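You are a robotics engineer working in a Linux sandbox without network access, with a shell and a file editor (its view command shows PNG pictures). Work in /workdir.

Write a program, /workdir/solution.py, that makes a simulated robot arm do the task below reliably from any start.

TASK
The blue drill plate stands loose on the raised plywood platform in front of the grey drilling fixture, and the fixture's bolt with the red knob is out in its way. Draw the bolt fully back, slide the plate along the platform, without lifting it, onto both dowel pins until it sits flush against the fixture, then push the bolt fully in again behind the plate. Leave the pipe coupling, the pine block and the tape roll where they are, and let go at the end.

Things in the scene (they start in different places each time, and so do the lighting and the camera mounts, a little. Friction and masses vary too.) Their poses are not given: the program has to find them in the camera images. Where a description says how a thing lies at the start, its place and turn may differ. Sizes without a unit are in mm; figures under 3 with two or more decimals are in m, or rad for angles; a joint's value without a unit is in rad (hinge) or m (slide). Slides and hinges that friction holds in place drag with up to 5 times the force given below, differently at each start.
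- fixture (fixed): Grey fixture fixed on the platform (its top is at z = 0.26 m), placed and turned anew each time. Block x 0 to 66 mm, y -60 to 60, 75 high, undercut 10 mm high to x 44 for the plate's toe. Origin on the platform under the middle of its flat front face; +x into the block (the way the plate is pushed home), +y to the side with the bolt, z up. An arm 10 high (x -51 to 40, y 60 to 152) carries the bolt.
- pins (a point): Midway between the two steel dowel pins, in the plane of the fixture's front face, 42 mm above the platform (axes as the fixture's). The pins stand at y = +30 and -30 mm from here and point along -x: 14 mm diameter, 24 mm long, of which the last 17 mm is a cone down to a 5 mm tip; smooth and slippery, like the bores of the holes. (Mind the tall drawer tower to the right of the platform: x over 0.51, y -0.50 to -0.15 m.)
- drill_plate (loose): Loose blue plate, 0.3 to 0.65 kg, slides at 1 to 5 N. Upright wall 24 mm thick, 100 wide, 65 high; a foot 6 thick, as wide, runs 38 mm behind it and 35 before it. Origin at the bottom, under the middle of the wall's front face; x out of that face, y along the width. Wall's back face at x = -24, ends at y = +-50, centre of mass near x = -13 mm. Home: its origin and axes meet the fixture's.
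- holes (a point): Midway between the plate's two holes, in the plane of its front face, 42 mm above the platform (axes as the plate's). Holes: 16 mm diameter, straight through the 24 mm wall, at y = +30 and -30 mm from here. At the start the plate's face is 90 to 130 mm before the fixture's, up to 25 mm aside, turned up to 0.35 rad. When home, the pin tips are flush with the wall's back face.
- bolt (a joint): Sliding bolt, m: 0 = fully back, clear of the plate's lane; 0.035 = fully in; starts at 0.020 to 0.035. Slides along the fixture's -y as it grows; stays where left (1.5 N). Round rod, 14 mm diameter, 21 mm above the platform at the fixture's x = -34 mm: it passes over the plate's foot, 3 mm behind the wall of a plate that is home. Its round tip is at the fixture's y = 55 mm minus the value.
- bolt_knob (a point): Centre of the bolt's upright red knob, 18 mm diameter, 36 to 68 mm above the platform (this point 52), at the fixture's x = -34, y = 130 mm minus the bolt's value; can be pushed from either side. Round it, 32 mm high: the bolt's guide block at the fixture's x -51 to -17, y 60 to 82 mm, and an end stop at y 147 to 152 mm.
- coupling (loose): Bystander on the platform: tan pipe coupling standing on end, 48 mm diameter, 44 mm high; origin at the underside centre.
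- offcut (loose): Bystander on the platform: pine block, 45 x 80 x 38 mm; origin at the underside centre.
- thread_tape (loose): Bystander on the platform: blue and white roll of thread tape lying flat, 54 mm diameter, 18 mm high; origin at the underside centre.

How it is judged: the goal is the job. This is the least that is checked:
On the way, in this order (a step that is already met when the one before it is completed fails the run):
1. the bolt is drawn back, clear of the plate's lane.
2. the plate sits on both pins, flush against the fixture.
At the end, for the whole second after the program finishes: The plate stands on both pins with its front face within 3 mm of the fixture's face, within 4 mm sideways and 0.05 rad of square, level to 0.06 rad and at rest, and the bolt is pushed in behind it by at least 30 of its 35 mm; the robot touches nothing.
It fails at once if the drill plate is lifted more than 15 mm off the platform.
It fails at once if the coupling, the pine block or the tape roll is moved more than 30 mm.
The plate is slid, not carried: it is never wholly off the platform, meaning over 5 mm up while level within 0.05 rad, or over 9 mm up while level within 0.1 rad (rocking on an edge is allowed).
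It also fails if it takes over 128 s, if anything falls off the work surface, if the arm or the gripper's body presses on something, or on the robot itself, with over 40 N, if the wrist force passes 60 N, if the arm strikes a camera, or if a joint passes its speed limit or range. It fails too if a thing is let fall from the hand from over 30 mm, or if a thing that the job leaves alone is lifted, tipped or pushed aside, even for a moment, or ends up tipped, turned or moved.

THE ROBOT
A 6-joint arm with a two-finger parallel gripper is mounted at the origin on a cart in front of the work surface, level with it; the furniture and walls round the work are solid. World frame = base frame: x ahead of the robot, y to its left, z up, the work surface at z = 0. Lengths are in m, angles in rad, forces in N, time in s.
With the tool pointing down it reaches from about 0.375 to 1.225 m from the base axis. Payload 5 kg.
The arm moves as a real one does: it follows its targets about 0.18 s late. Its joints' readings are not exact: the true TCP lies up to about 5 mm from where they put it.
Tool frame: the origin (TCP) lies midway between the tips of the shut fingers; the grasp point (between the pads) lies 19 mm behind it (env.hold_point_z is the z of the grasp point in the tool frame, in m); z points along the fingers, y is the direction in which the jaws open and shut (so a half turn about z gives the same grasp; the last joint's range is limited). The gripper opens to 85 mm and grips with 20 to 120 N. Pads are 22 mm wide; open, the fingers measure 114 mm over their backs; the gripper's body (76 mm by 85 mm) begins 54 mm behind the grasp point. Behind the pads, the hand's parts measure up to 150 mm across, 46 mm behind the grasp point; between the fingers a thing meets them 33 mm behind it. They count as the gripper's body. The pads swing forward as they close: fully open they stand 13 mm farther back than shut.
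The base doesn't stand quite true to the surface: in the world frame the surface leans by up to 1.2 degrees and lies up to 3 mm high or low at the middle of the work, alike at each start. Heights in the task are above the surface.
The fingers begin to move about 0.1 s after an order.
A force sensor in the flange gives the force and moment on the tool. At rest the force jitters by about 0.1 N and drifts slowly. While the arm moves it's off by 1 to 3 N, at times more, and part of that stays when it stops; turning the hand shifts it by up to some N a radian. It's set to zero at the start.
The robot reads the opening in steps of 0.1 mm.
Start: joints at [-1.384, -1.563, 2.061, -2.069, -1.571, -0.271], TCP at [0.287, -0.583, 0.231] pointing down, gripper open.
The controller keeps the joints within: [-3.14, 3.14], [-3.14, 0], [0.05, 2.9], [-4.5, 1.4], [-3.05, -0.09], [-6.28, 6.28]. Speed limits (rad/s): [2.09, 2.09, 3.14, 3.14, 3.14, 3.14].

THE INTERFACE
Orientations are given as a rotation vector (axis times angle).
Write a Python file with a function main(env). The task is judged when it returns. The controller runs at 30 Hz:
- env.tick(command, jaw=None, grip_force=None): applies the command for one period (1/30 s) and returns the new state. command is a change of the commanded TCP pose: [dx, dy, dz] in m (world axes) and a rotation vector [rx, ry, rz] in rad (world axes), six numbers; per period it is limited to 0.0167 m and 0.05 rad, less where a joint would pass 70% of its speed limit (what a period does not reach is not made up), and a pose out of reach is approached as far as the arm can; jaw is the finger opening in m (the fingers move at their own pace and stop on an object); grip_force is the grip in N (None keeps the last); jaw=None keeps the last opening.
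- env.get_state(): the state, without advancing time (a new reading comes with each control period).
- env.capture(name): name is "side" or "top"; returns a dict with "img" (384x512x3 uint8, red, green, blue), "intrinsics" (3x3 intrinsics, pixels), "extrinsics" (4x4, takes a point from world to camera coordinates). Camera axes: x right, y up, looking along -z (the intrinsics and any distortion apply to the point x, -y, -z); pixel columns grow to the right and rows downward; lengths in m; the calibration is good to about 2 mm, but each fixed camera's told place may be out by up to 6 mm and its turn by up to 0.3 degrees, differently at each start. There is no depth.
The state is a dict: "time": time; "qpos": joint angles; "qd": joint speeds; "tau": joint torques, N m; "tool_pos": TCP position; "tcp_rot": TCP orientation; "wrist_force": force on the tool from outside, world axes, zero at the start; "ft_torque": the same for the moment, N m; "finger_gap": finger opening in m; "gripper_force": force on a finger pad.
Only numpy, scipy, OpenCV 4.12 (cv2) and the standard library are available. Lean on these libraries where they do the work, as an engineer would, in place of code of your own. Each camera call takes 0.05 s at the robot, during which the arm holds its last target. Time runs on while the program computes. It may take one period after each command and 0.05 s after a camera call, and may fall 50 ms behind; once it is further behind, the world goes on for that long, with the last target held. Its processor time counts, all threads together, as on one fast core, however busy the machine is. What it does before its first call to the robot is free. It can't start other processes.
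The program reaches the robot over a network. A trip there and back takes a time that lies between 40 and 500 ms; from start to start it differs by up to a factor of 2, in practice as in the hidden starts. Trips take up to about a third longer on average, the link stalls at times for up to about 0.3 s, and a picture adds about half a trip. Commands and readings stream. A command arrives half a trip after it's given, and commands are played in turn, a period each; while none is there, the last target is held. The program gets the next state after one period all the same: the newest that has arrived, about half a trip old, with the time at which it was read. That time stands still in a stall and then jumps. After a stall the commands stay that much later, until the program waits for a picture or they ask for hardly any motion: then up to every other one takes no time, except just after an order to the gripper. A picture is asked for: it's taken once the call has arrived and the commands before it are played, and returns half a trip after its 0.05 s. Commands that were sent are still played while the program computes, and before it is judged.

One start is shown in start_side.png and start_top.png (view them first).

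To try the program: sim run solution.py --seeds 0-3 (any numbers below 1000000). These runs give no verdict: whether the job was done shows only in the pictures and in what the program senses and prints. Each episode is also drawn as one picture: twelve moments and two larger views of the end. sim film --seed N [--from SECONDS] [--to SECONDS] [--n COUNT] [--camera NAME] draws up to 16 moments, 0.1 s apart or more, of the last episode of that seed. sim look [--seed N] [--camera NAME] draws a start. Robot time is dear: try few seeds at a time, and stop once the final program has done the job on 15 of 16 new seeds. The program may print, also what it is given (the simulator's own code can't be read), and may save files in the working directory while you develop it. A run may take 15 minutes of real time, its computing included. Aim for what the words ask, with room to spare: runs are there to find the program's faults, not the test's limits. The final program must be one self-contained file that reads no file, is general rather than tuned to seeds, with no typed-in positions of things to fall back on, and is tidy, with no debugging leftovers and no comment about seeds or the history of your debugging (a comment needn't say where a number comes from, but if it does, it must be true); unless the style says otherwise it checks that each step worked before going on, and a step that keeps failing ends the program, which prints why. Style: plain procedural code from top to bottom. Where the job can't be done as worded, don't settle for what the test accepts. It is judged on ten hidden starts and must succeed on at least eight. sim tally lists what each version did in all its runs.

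View /workdir/start_side.png

View /workdir/start_top.png

```bash
cd /workdir; ls -la; sim --help; sim run --help; sim look --help; sim film --help; nproc; python3 -V
```

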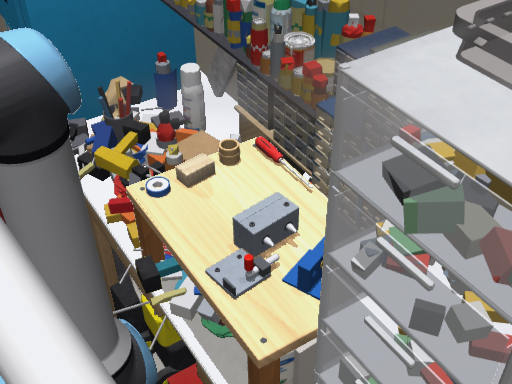

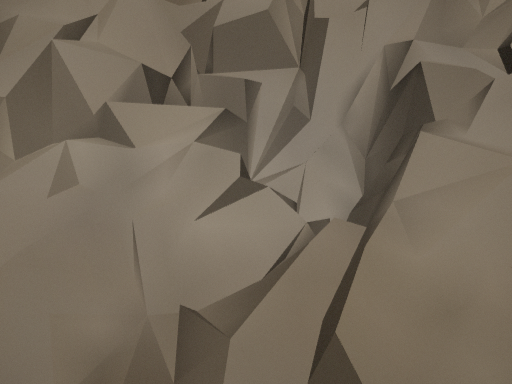

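```text
total 540
drwxr-xr-x  3 agent agent   4096 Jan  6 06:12 .
drwxr-xr-x 23 root  root    4096 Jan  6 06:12 ..
drwxr-xr-x  2 agent agent   4096 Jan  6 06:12 pics
-rw-r--r--  1 agent agent 275403 Jan  1  1970 start_side.png
-rw-r--r--  1 agent agent 258538 Jan  1  1970 start_top.png
usage: sim [-h] {run,look,film,tally} ...

positional arguments:
  {run,look,film,tally}

options:
  -h, --help            show this help message and exit
usage: sim run [-h] [--seeds SEEDS] [--film] program

positional arguments:
  program

options:
  -h, --help     show this help message and exit
  --seeds SEEDS
  --film
usage: sim look [-h] [--seed SEED] [--camera CAMERA]

options:
  -h, --help       show this help message and exit
  --seed SEED
  --camera CAMERA
usage: sim film [-h] [--seed SEED] [--from START] [--to STOP] [--n N]
                [--camera CAMERA]

options:
  -h, --help       show this help message and exit
  --seed SEED
  --from START
  --to STOP
  --n N
  --camera CAMERA
4
Python 3.13.15
```

```bash
cd /workdir; cat > probe.py <<'E'
import numpy as np, cv2
np.set_printoptions(precision=4,suppress=True,linewidth=150)
def main(env):
    s=env.get_state(); print(s); print(env.hold_point_z, [a for a in dir(env) if a[0]!='_'])
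    for n in ('side','top'):
        c=env.capture(n); print(n,{k:v for k,v in c.items() if k!='img'}); print(np.linalg.inv(c['extrinsics']))
    for i in range(20): s=env.tick([0,0,0.004,0,0,0]); print(s['time'],s['tool_pos'])
    for i in range(20): s=env.tick([0,0,0,0,0,0]); print(s['time'],s['tool_pos'])
    for n in ('side','top'):
        c=env.capture(n); print(np.linalg.inv(c['extrinsics']))
    print(env.get_state())
E
sim run probe.py --seeds 0; sim look --seed 1; sim look --seed 2 --camera side; ls pics
```

```text
seed 0: ran (4.98 s)
  peaks (forces smoothed over 0.04 s; joint_speed as a share of its limit): {'wrist_N': 0.95, 'joint_speed': 0.07}
  printed:
    {'time': 0.0, 'qpos': array([-1.384 , -1.5633,  2.0613, -2.0688, -1.5708, -0.2711]), 'qd': array([ 0.0011, -0.0003, -0.0016, -0.0009, -0.001 , -0.0002]), 'tau': array([ -0.114 , -41.7087, -41.5114,  -4.1456,   0.0043,   0.0097]), 'tool_pos': array([ 0.2873, -0.5831,  0.2313]), 'tcp_rot': array([ 2.6676, -1.6594,  0.0001]), 'wrist_force': array([0., 0., 0.]), 'ft_torque': array([-0.    , -0.0007,  0.0004]), 'gripper_force': 0.0, 'finger_gap': 0.08536}
    -0.0187 ['PlanningError', 'capture', 'get_state', 'hold_point_z', 'tick']
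    side {'intrinsics': array([[653.4628,   0.    , 257.5723],
           [  0.    , 653.4628, 201.6604],
           [  0.    ,   0.    ,   1.    ]]), 'extrinsics': array([[ 0.8404, -0.5412, -0.0278, -0.3948],
           [ 0.3648,  0.5272,  0.7675, -0.5355],
           [-0.4007, -0.6551,  0.6405, -1.1887],
           [ 0.    ,  0.    ,  0.    ,  1.    ]])}
    [[ 0.8404  0.3648 -0.4007  0.0509]
     [-0.5412  0.5272 -0.6551 -0.7101]
     [-0.0278  0.7675  0.6405  1.1613]
     [ 0.      0.      0.      1.    ]]
    top {'intrinsics': array([[572.3561,   0.    , 262.5572],
           [  0.    , 572.3561, 200.3591],
           [  0.    ,   0.    ,   1.    ]]), 'extrinsics': array([[-0.2303, -0.9731, -0.0024,  0.306 ],
           [ 0.7646, -0.1825,  0.6181, -0.6226],
           [-0.6019,  0.1405,  0.7861, -1.235 ],
           [ 0.    ,  0.    ,  0.    ,  1.    ]])}
    [[-0.2303  0.7646 -0.6019 -0.1968]
     [-0.9731 -0.1825  0.1405  0.3576]
     [-0.0024  0.6181  0.7861  1.3564]
     [ 0.      0.      0.      1.    ]]
    1.0167 [ 0.2873 -0.5831  0.2314]
    1.05 [ 0.2873 -0.5831  0.2314]
    1.1083 [ 0.2873 -0.5831  0.2313]
    1.1417 [ 0.2873 -0.5831  0.2314]
    1.175 [ 0.2873 -0.5831  0.2313]
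    1.2083 [ 0.2873 -0.5831  0.2314]
    1.2167 [ 0.2873 -0.5831  0.2313]
    1.2417 [ 0.2873 -0.5831  0.2313]
    1.275 [ 0.2873 -0.5831  0.2313]
    1.3083 [ 0.2873 -0.5831  0.2314]
    1.3417 [ 0.2873 -0.5831  0.2313]
    1.4167 [ 0.2872 -0.583   0.2316]
    1.45 [ 0.2872 -0.5829  0.2325]
    1.4833 [ 0.2872 -0.5829  0.2339]
    1.5167 [ 0.2873 -0.583   0.2356]
    1.55 [ 0.2872 -0.583   0.2374]
    1.5833 [ 0.2872 -0.583   0.2398]
    1.6167 [ 0.2873 -0.583   0.2426]
    1.65 [ 0.2872 -0.583   0.2458]
    1.675 [ 0.2873 -0.583   0.2484]
    1.675 [ 0.2873 -0.583   0.2484]
    1.6917 [ 0.2873 -0.583   0.2501]
    1.725 [ 0.2873 -0.5831  0.2537]
    1.7583 [ 0.2873 -0.5831  0.2575]
    1.7917 [ 0.2873 -0.5832  0.2614]
    1.825 [ 0.2873 -0.5832  0.2653]
    1.8333 [ 0.2873 -0.5832  0.2662]
    1.8667 [ 0.2873 -0.5832  0.2702]
    1.9 [ 0.2873 -0.5832  0.2741]
    1.9333 [ 0.2873 -0.5832  0.2781]
    1.9667 [ 0.2873 -0.5832  0.282 ]
    2.0917 [ 0.2873 -0.5832  0.297 ]
    2.125 [ 0.2873 -0.5833  0.3007]
    2.1417 [ 0.2873 -0.5833  0.3023]
    2.175 [ 0.2873 -0.5834  0.3051]
    2.2083 [ 0.2873 -0.5834  0.307 ]
    2.2417 [ 0.2873 -0.5834  0.3085]
    2.275 [ 0.2873 -0.5833  0.3094]
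    2.3167 [ 0.2873 -0.5832  0.3101]
    2.35 [ 0.2873 -0.5832  0.3105]
    [[ 0.8404  0.3648 -0.4007  0.0509]
     [-0.5412  0.5272 -0.6551 -0.7101]
     [-0.0278  0.7675  0.6405  1.1613]
     [ 0.      0.      0.      1.    ]]
    [[-0.2303  0.7646 -0.6019 -0.1968]
     [-0.9731 -0.1825  0.1405  0.3576]
     [-0.0024  0.6181  0.7861  1.3564]
     [ 0.      0.      0.      1.    ]]
    {'time': 3.4583, 'qpos': array([-1.384 , -1.6222,  1.965 , -1.9137, -1.5708, -0.271 ]), 'qd': array([ 0.0005,  0.0007, -0.0013, -0.0008,  0.0005,  0.0002]), 'tau': array([ -0.1567, -38.7372, -44.2233,  -4.1315,   0.0353,   0.0112]), 'tool_pos': array([ 0.2873, -0.5831,  0.3114]), 'tcp_rot': array([ 2.6674, -1.6594,  0.0001]), 'wrist_force': array([-0.2072,  0.2168, -0.507 ]), 'ft_torque': array([ 0.0066,  0.019 , -0.0067]), 'gripper_force': 0.0, 'finger_gap': 0.08536}
seed 0 drawn, picture: /workdir/pics/film_1_0.png
1 run
picture: /workdir/pics/look_1.png
picture: /workdir/pics/look_2.png
film_1_0.png
look_1.png
look_2.png
```

View /workdir/pics/film_1_0.png

View /workdir/pics/look_1.png

View /workdir/pics/look_2.png

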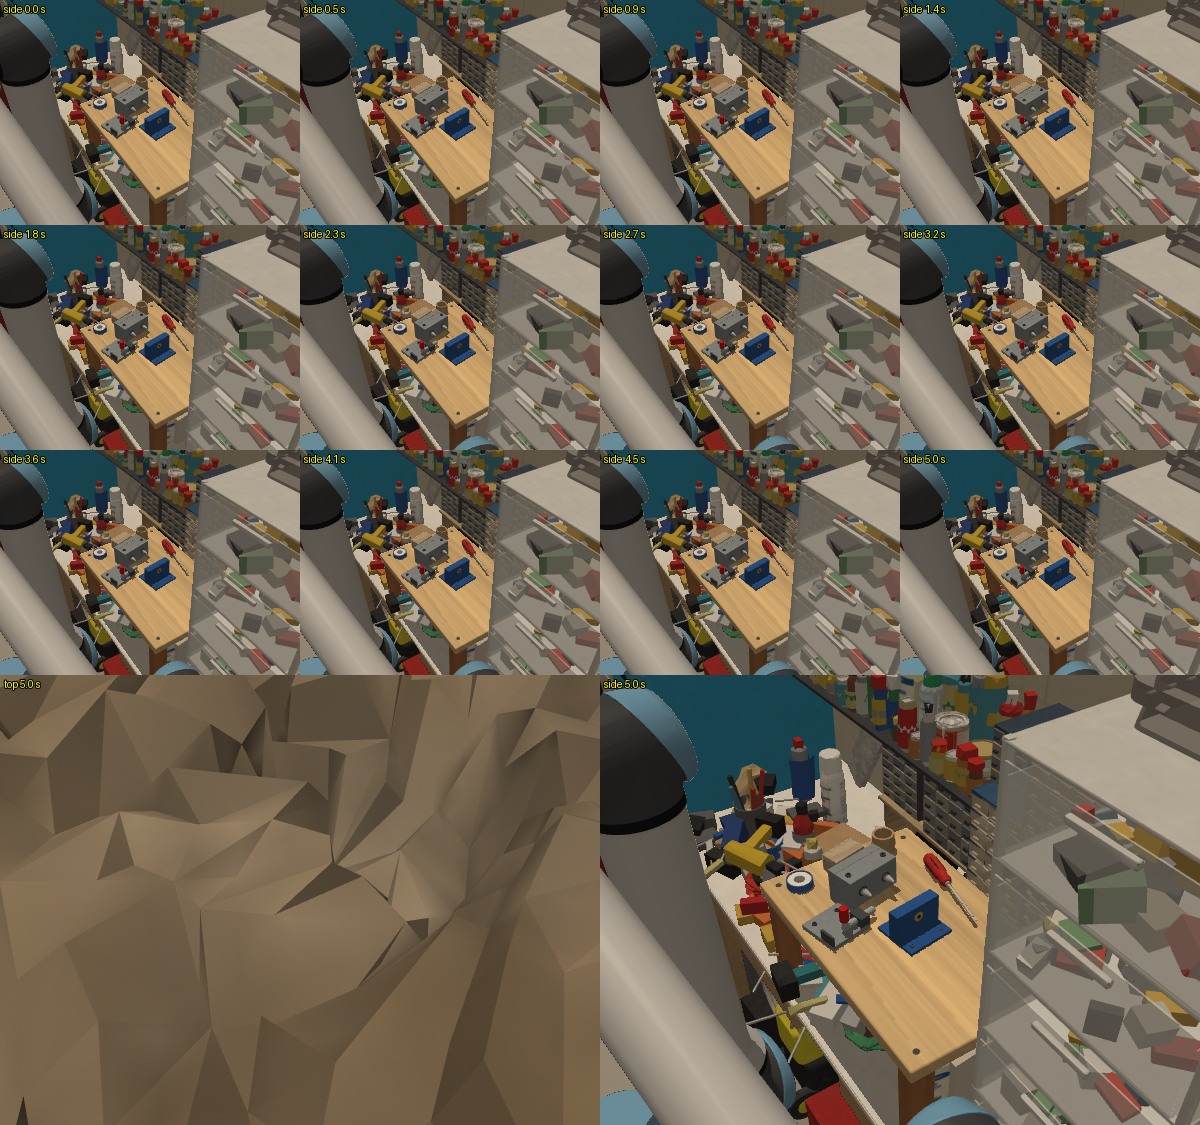

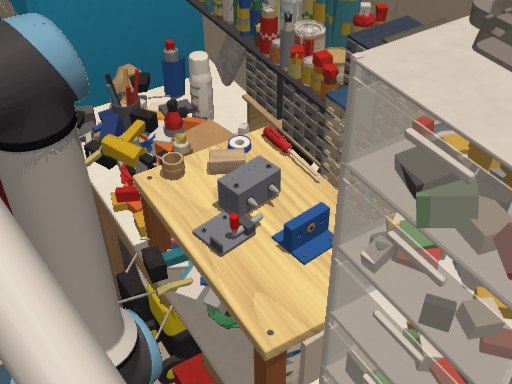

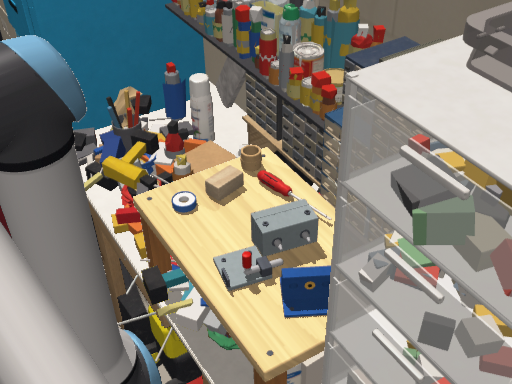

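```bash
cd /workdir; mkdir -p data; cat > grab.py <<'E'
import numpy as np, pickle, time
def main(env):
    d={n:env.capture(n) for n in ('side','top')}
    d['side2']=env.capture('side')
    name='data/g_%d.pkl'%int(time.time()*1000)
    pickle.dump(d,open(name,'wb')); print(name)
E
sim run grab.py --seeds 0-15 | grep -E "seed.*ran|data"; ls data
```

```text
seed 0: ran (3.03 s)
    data/g_1799216108285.pkl
seed 1: ran (3.25 s, 0.3 s of it while the program computed)
    data/g_1799216109420.pkl
seed 2: ran (2.97 s, 0.13 s of it while the program computed)
    data/g_1799216106627.pkl
seed 3: ran (2.71 s)
    data/g_1799216113070.pkl
seed 4: ran (2.75 s)
    data/g_1799216120611.pkl
seed 5: ran (2.98 s)
    data/g_1799216122017.pkl
seed 6: ran (3.03 s)
    data/g_1799216123876.pkl
seed 7: ran (3.05 s)
    data/g_1799216127564.pkl
seed 8: ran (3.48 s)
    data/g_1799216133026.pkl
seed 9: ran (2.69 s)
    data/g_1799216134937.pkl
seed 10: ran (2.56 s)
    data/g_1799216136338.pkl
seed 11: ran (2.94 s)
    data/g_1799216140668.pkl
seed 12: ran (2.68 s)
    data/g_1799216143205.pkl
seed 13: ran (2.83 s)
    data/g_1799216146896.pkl
seed 14: ran (2.73 s)
    data/g_1799216147608.pkl
seed 15: ran (2.95 s)
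    data/g_1799216152267.pkl
g_1799216106627.pkl
g_1799216108285.pkl
g_1799216109420.pkl
g_1799216113070.pkl
g_1799216120611.pkl
g_1799216122017.pkl
g_1799216123876.pkl
g_1799216127564.pkl
g_1799216133026.pkl
g_1799216134937.pkl
g_1799216136338.pkl
g_1799216140668.pkl
g_1799216143205.pkl
g_1799216146896.pkl
g_1799216147608.pkl
g_1799216152267.pkl
```

```bash
cd /workdir; i=0; for n in 108285 109420 106627 113070 120611 122017 123876 127564 133026 134937 136338 140668 143205 146896 147608 152267; do mv data/g_1799216$n.pkl data/s$i.pkl; i=$((i+1)); done
cat > mont.py <<'E'
import pickle,numpy as np,cv2
np.set_printoptions(precision=3,suppress=True)
D=[pickle.load(open(f'data/s{i}.pkl','rb')) for i in range(16)]
def m(f,name):
    cv2.imwrite(name,np.vstack([np.hstack([f(D[r*4+c]) for c in range(4)]) for r in range(4)])[:,:,::-1])
m(lambda d:cv2.resize(d['side']['img'][120:350,150:370],None,fx=2,fy=2,interpolation=cv2.INTER_CUBIC),'pics/m_side.png')
m(lambda d:cv2.resize(d['top']['img'],None,fx=.5,fy=.5),'pics/m_top.png')
for d in D:
    print(np.linalg.inv(d['side']['extrinsics'])[:3,3], d['side']['intrinsics'][[0,0,1],[0,2,2]], np.abs(d['side']['img'].astype(int)-d['side2']['img']).mean())
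cv2.imwrite('pics/z.png',np.hstack([cv2.resize(D[i]['side']['img'][150:330,180:350],None,fx=5,fy=5,interpolation=cv2.INTER_NEAREST) for i in (1,2)])[:,:,::-1])
E
python3 mont.py
```

View /workdir/pics/m_side.png

View /workdir/pics/m_top.png

View /workdir/pics/z.png

```text
[ 0.051 -0.71   1.161] [653.463 257.572 201.66 ] 0.3770429823133681
[ 0.069 -0.705  1.184] [653.463 257.572 201.66 ] 0.3793012830946181
[ 0.074 -0.71   1.179] [653.463 257.572 201.66 ] 0.3567454020182292
[ 0.051 -0.713  1.176] [653.463 257.572 201.66 ] 0.3870697021484375
[ 0.058 -0.704  1.185] [653.463 257.572 201.66 ] 0.3771837022569444
[ 0.079 -0.715  1.17 ] [653.463 257.572 201.66 ] 0.3623843722873264
[ 0.054 -0.715  1.185] [653.463 257.572 201.66 ] 0.3800031873914931
[ 0.053 -0.729  1.155] [653.463 257.572 201.66 ] 0.3430870903862847
[ 0.079 -0.702  1.178] [653.463 257.572 201.66 ] 0.3505130343967014
[ 0.07  -0.73   1.168] [653.463 257.572 201.66 ] 0.3374311659071181
[ 0.065 -0.69   1.161] [653.463 257.572 201.66 ] 0.3590528700086806
[ 0.056 -0.713  1.166] [653.463 257.572 201.66 ] 0.3459235297309028
[ 0.074 -0.722  1.181] [653.463 257.572 201.66 ] 0.3601820203993056
[ 0.078 -0.728  1.165] [653.463 257.572 201.66 ] 0.3654886881510417
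[ 0.084 -0.696  1.166] [653.463 257.572 201.66 ] 0.3937021891276042
[ 0.083 -0.727  1.179] [653.463 257.572 201.66 ] 0.3967302110460069
```

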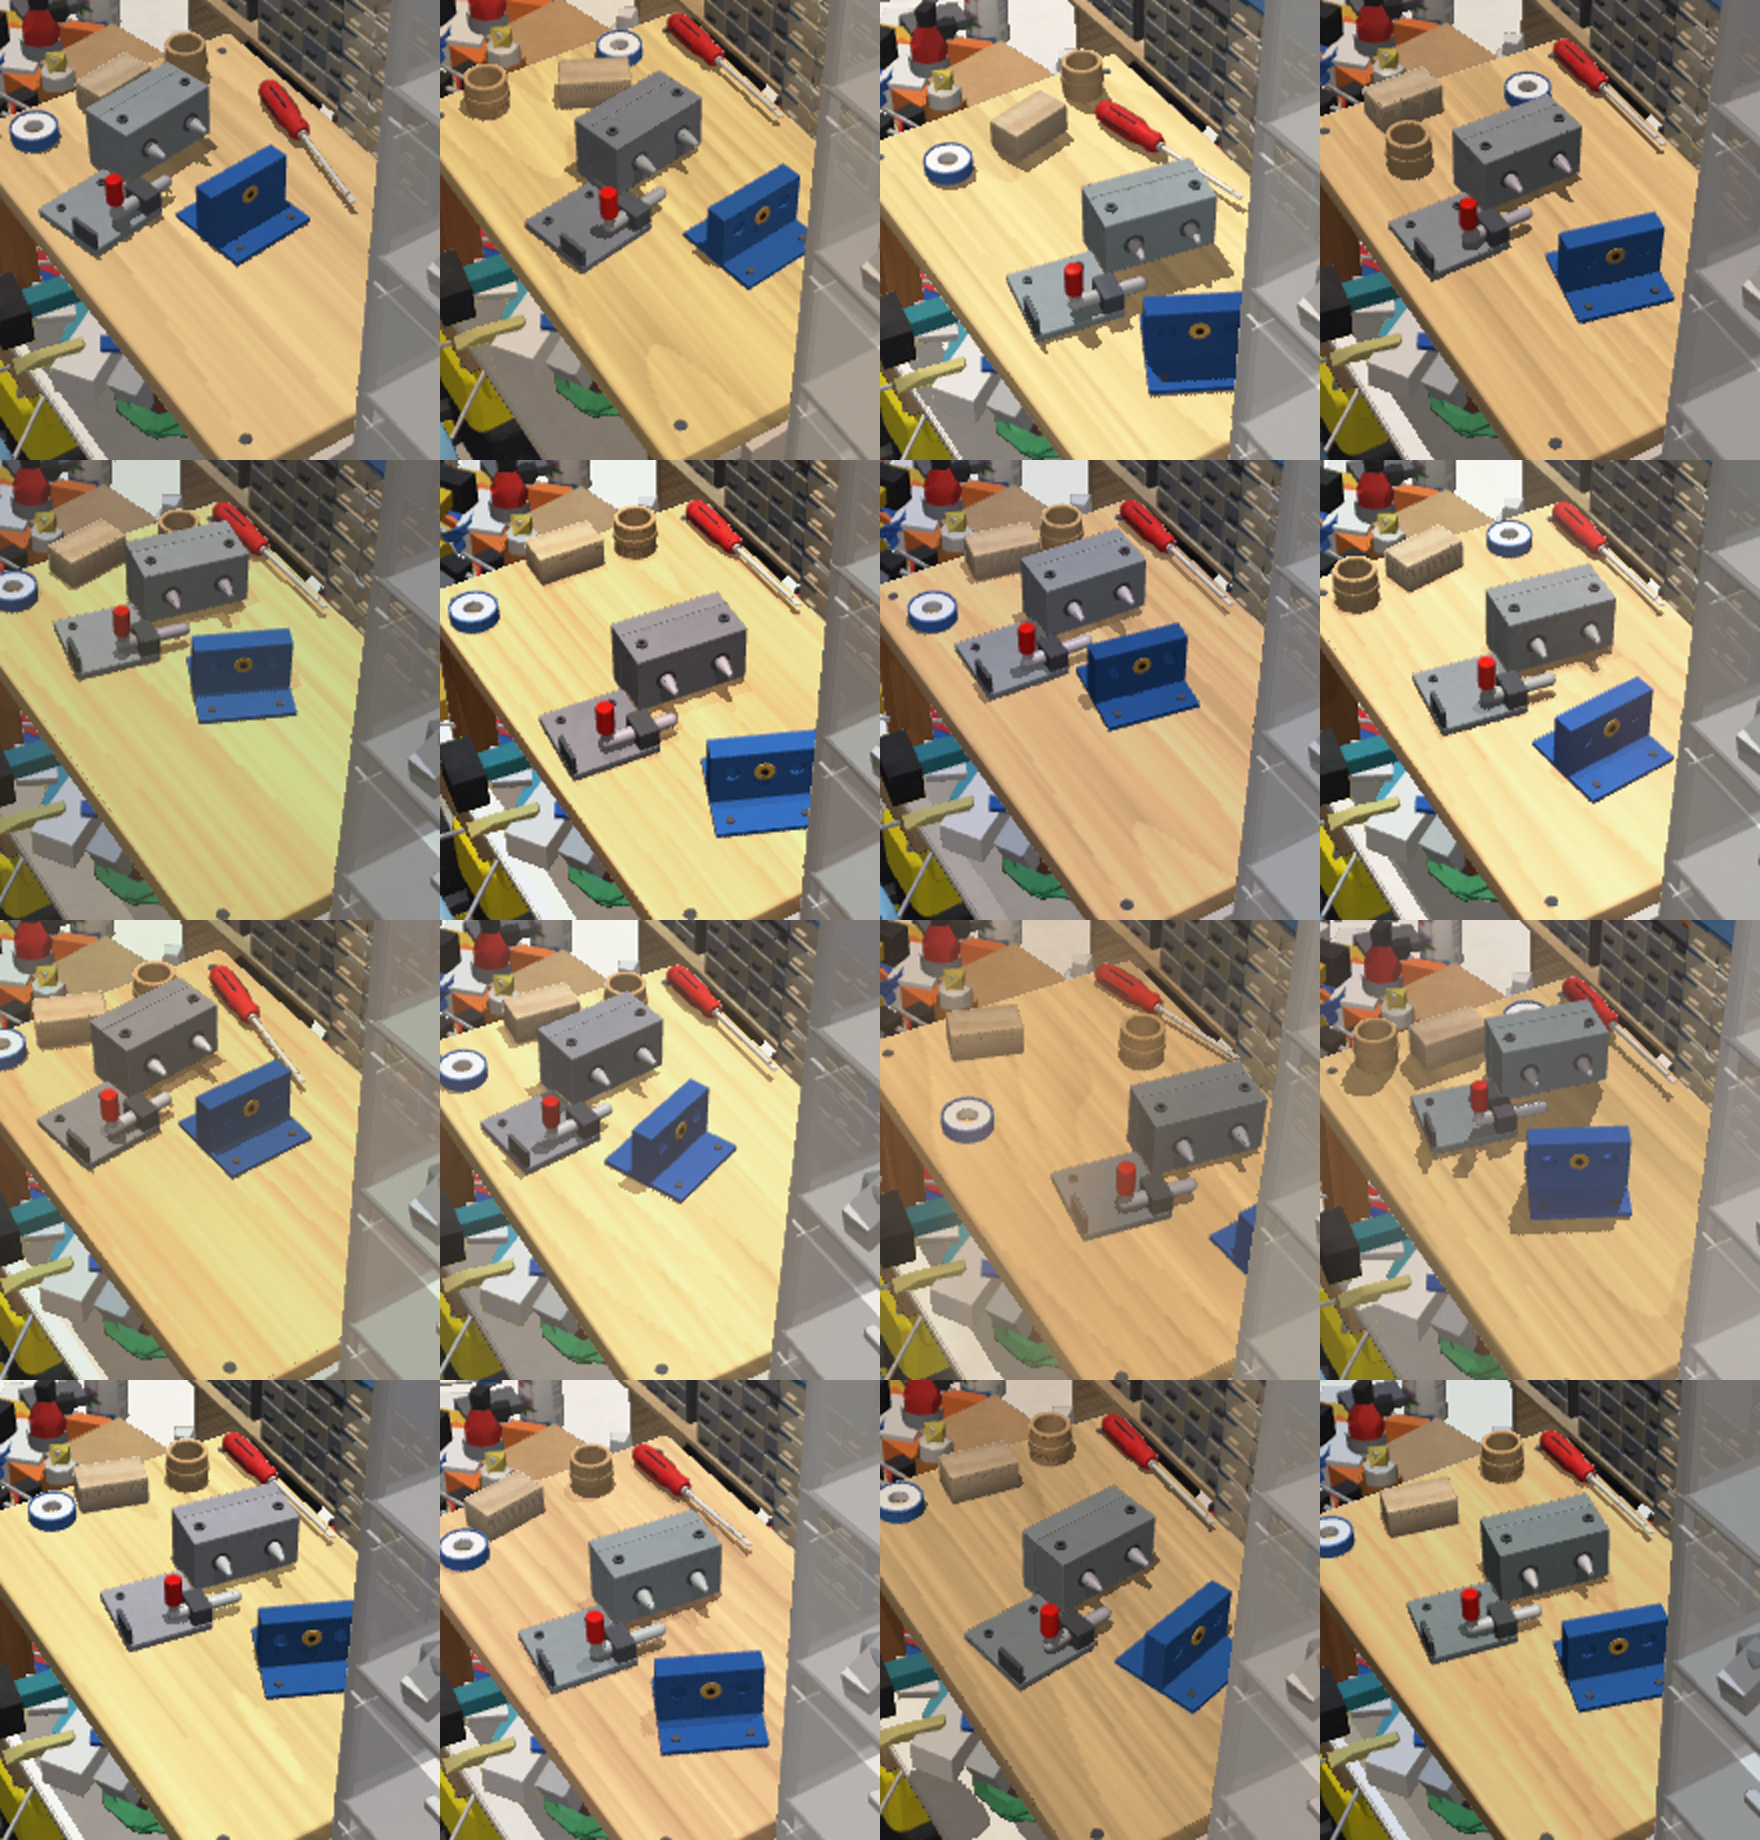

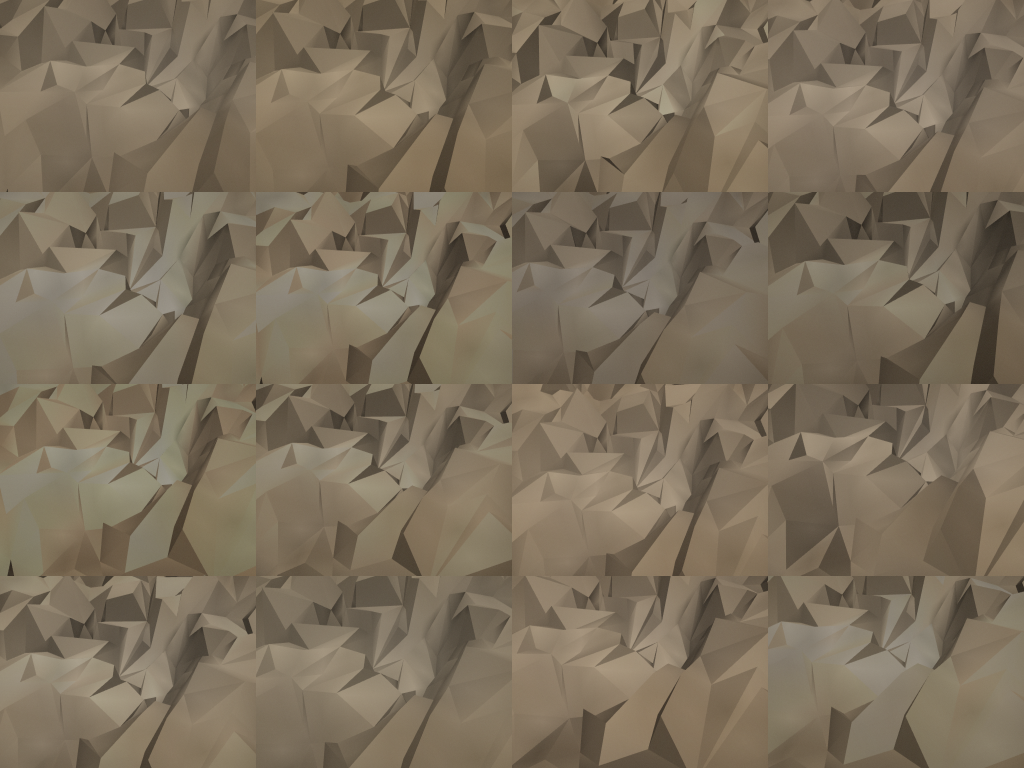

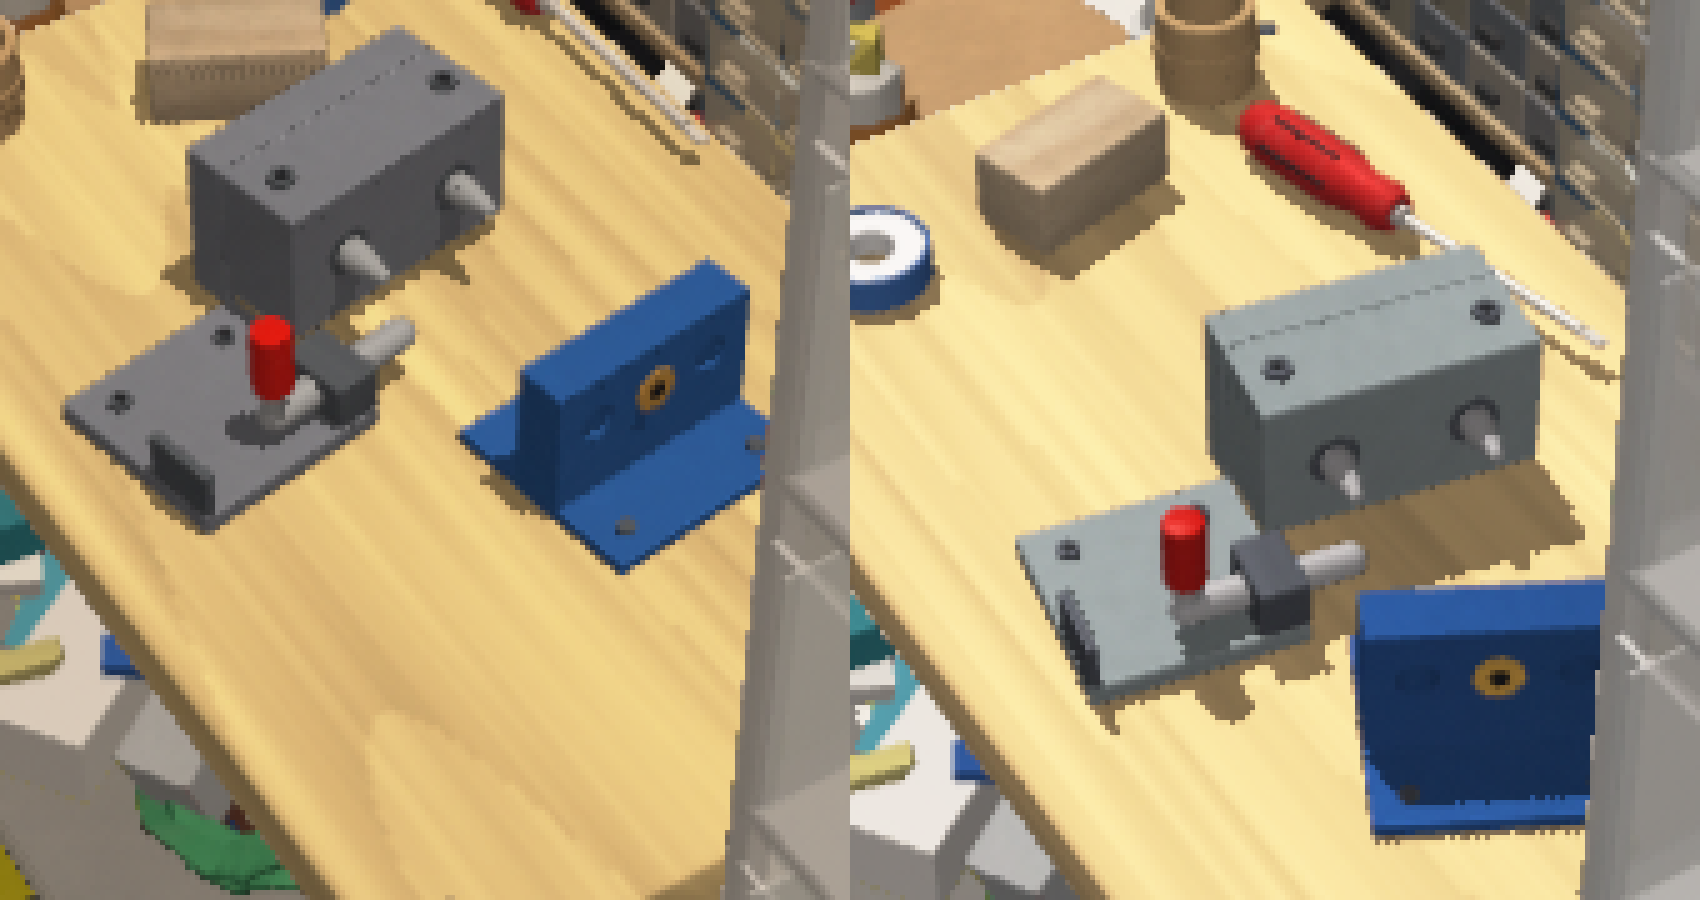

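```bash
cd /workdir; cat > geo.py <<'E'
import pickle,numpy as np,cv2
np.set_printoptions(precision=3,suppress=True,linewidth=150)
D=[pickle.load(open(f'data/s{i}.pkl','rb'))['side'] for i in range(16)]
def proj(c,P):
    q=np.asarray(P)@c['extrinsics'][:3,:3].T+c['extrinsics'][:3,3]; q=q*[1,-1,-1]@c['intrinsics'].T
    return q[...,:2]/q[...,2:]
def back(c,uv,z):
    T=np.linalg.inv(c['extrinsics']); d=T[:3,:3]@(np.linalg.solve(c['intrinsics'],[*uv,1])*[1,-1,-1])
    return T[:3,3]+d*(z-T[2,3])/d[2]
if __name__=='__main__':
    c=D[1]
    for uv in [(133,177),(265,353),(262,125),(335,195),(325,325)]: print(uv,back(c,uv,.26))
    im=cv2.resize(c['img'],None,fx=3,fy=3,interpolation=cv2.INTER_CUBIC)
    for x,y in [(.51,-.15),(.51,-.5)]:
        for z in np.arange(0,1.2,.1):
            p=proj(c,[x,y,z])*3+1; cv2.circle(im,tuple(int(v) for v in p),4,(255,0,0),-1); cv2.putText(im,'%.1f'%z,tuple(int(v) for v in p),0,.6,(255,0,0))
    cv2.imwrite('pics/z.png',im[:,:,::-1])
    def f(c):
        i=c['img'][120:350,150:370].astype(float)+1
        w=(i[...,0]-i[...,2])/(i[...,0]+i[...,2]); g=(i[...,1]-i[...,2])/(i[...,1]+i[...,2])
        return cv2.resize(cv2.applyColorMap(np.clip(128+w*250,0,255).astype(np.uint8),cv2.COLORMAP_TURBO),None,fx=2,fy=2,interpolation=0)
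    cv2.imwrite('pics/m.png',np.vstack([np.hstack([f(D[r*4+c]) for c in range(4)]) for r in range(4)]))
E
python3 geo.py
```

View /workdir/pics/z.png

View /workdir/pics/m.png

```text
(133, 177) [0.414 0.404 0.26 ]
(265, 353) [ 0.411 -0.15   0.26 ]
(262, 125) [0.762 0.416 0.26 ]
(335, 195) [0.755 0.111 0.26 ]
(325, 325) [ 0.531 -0.157  0.26 ]
```

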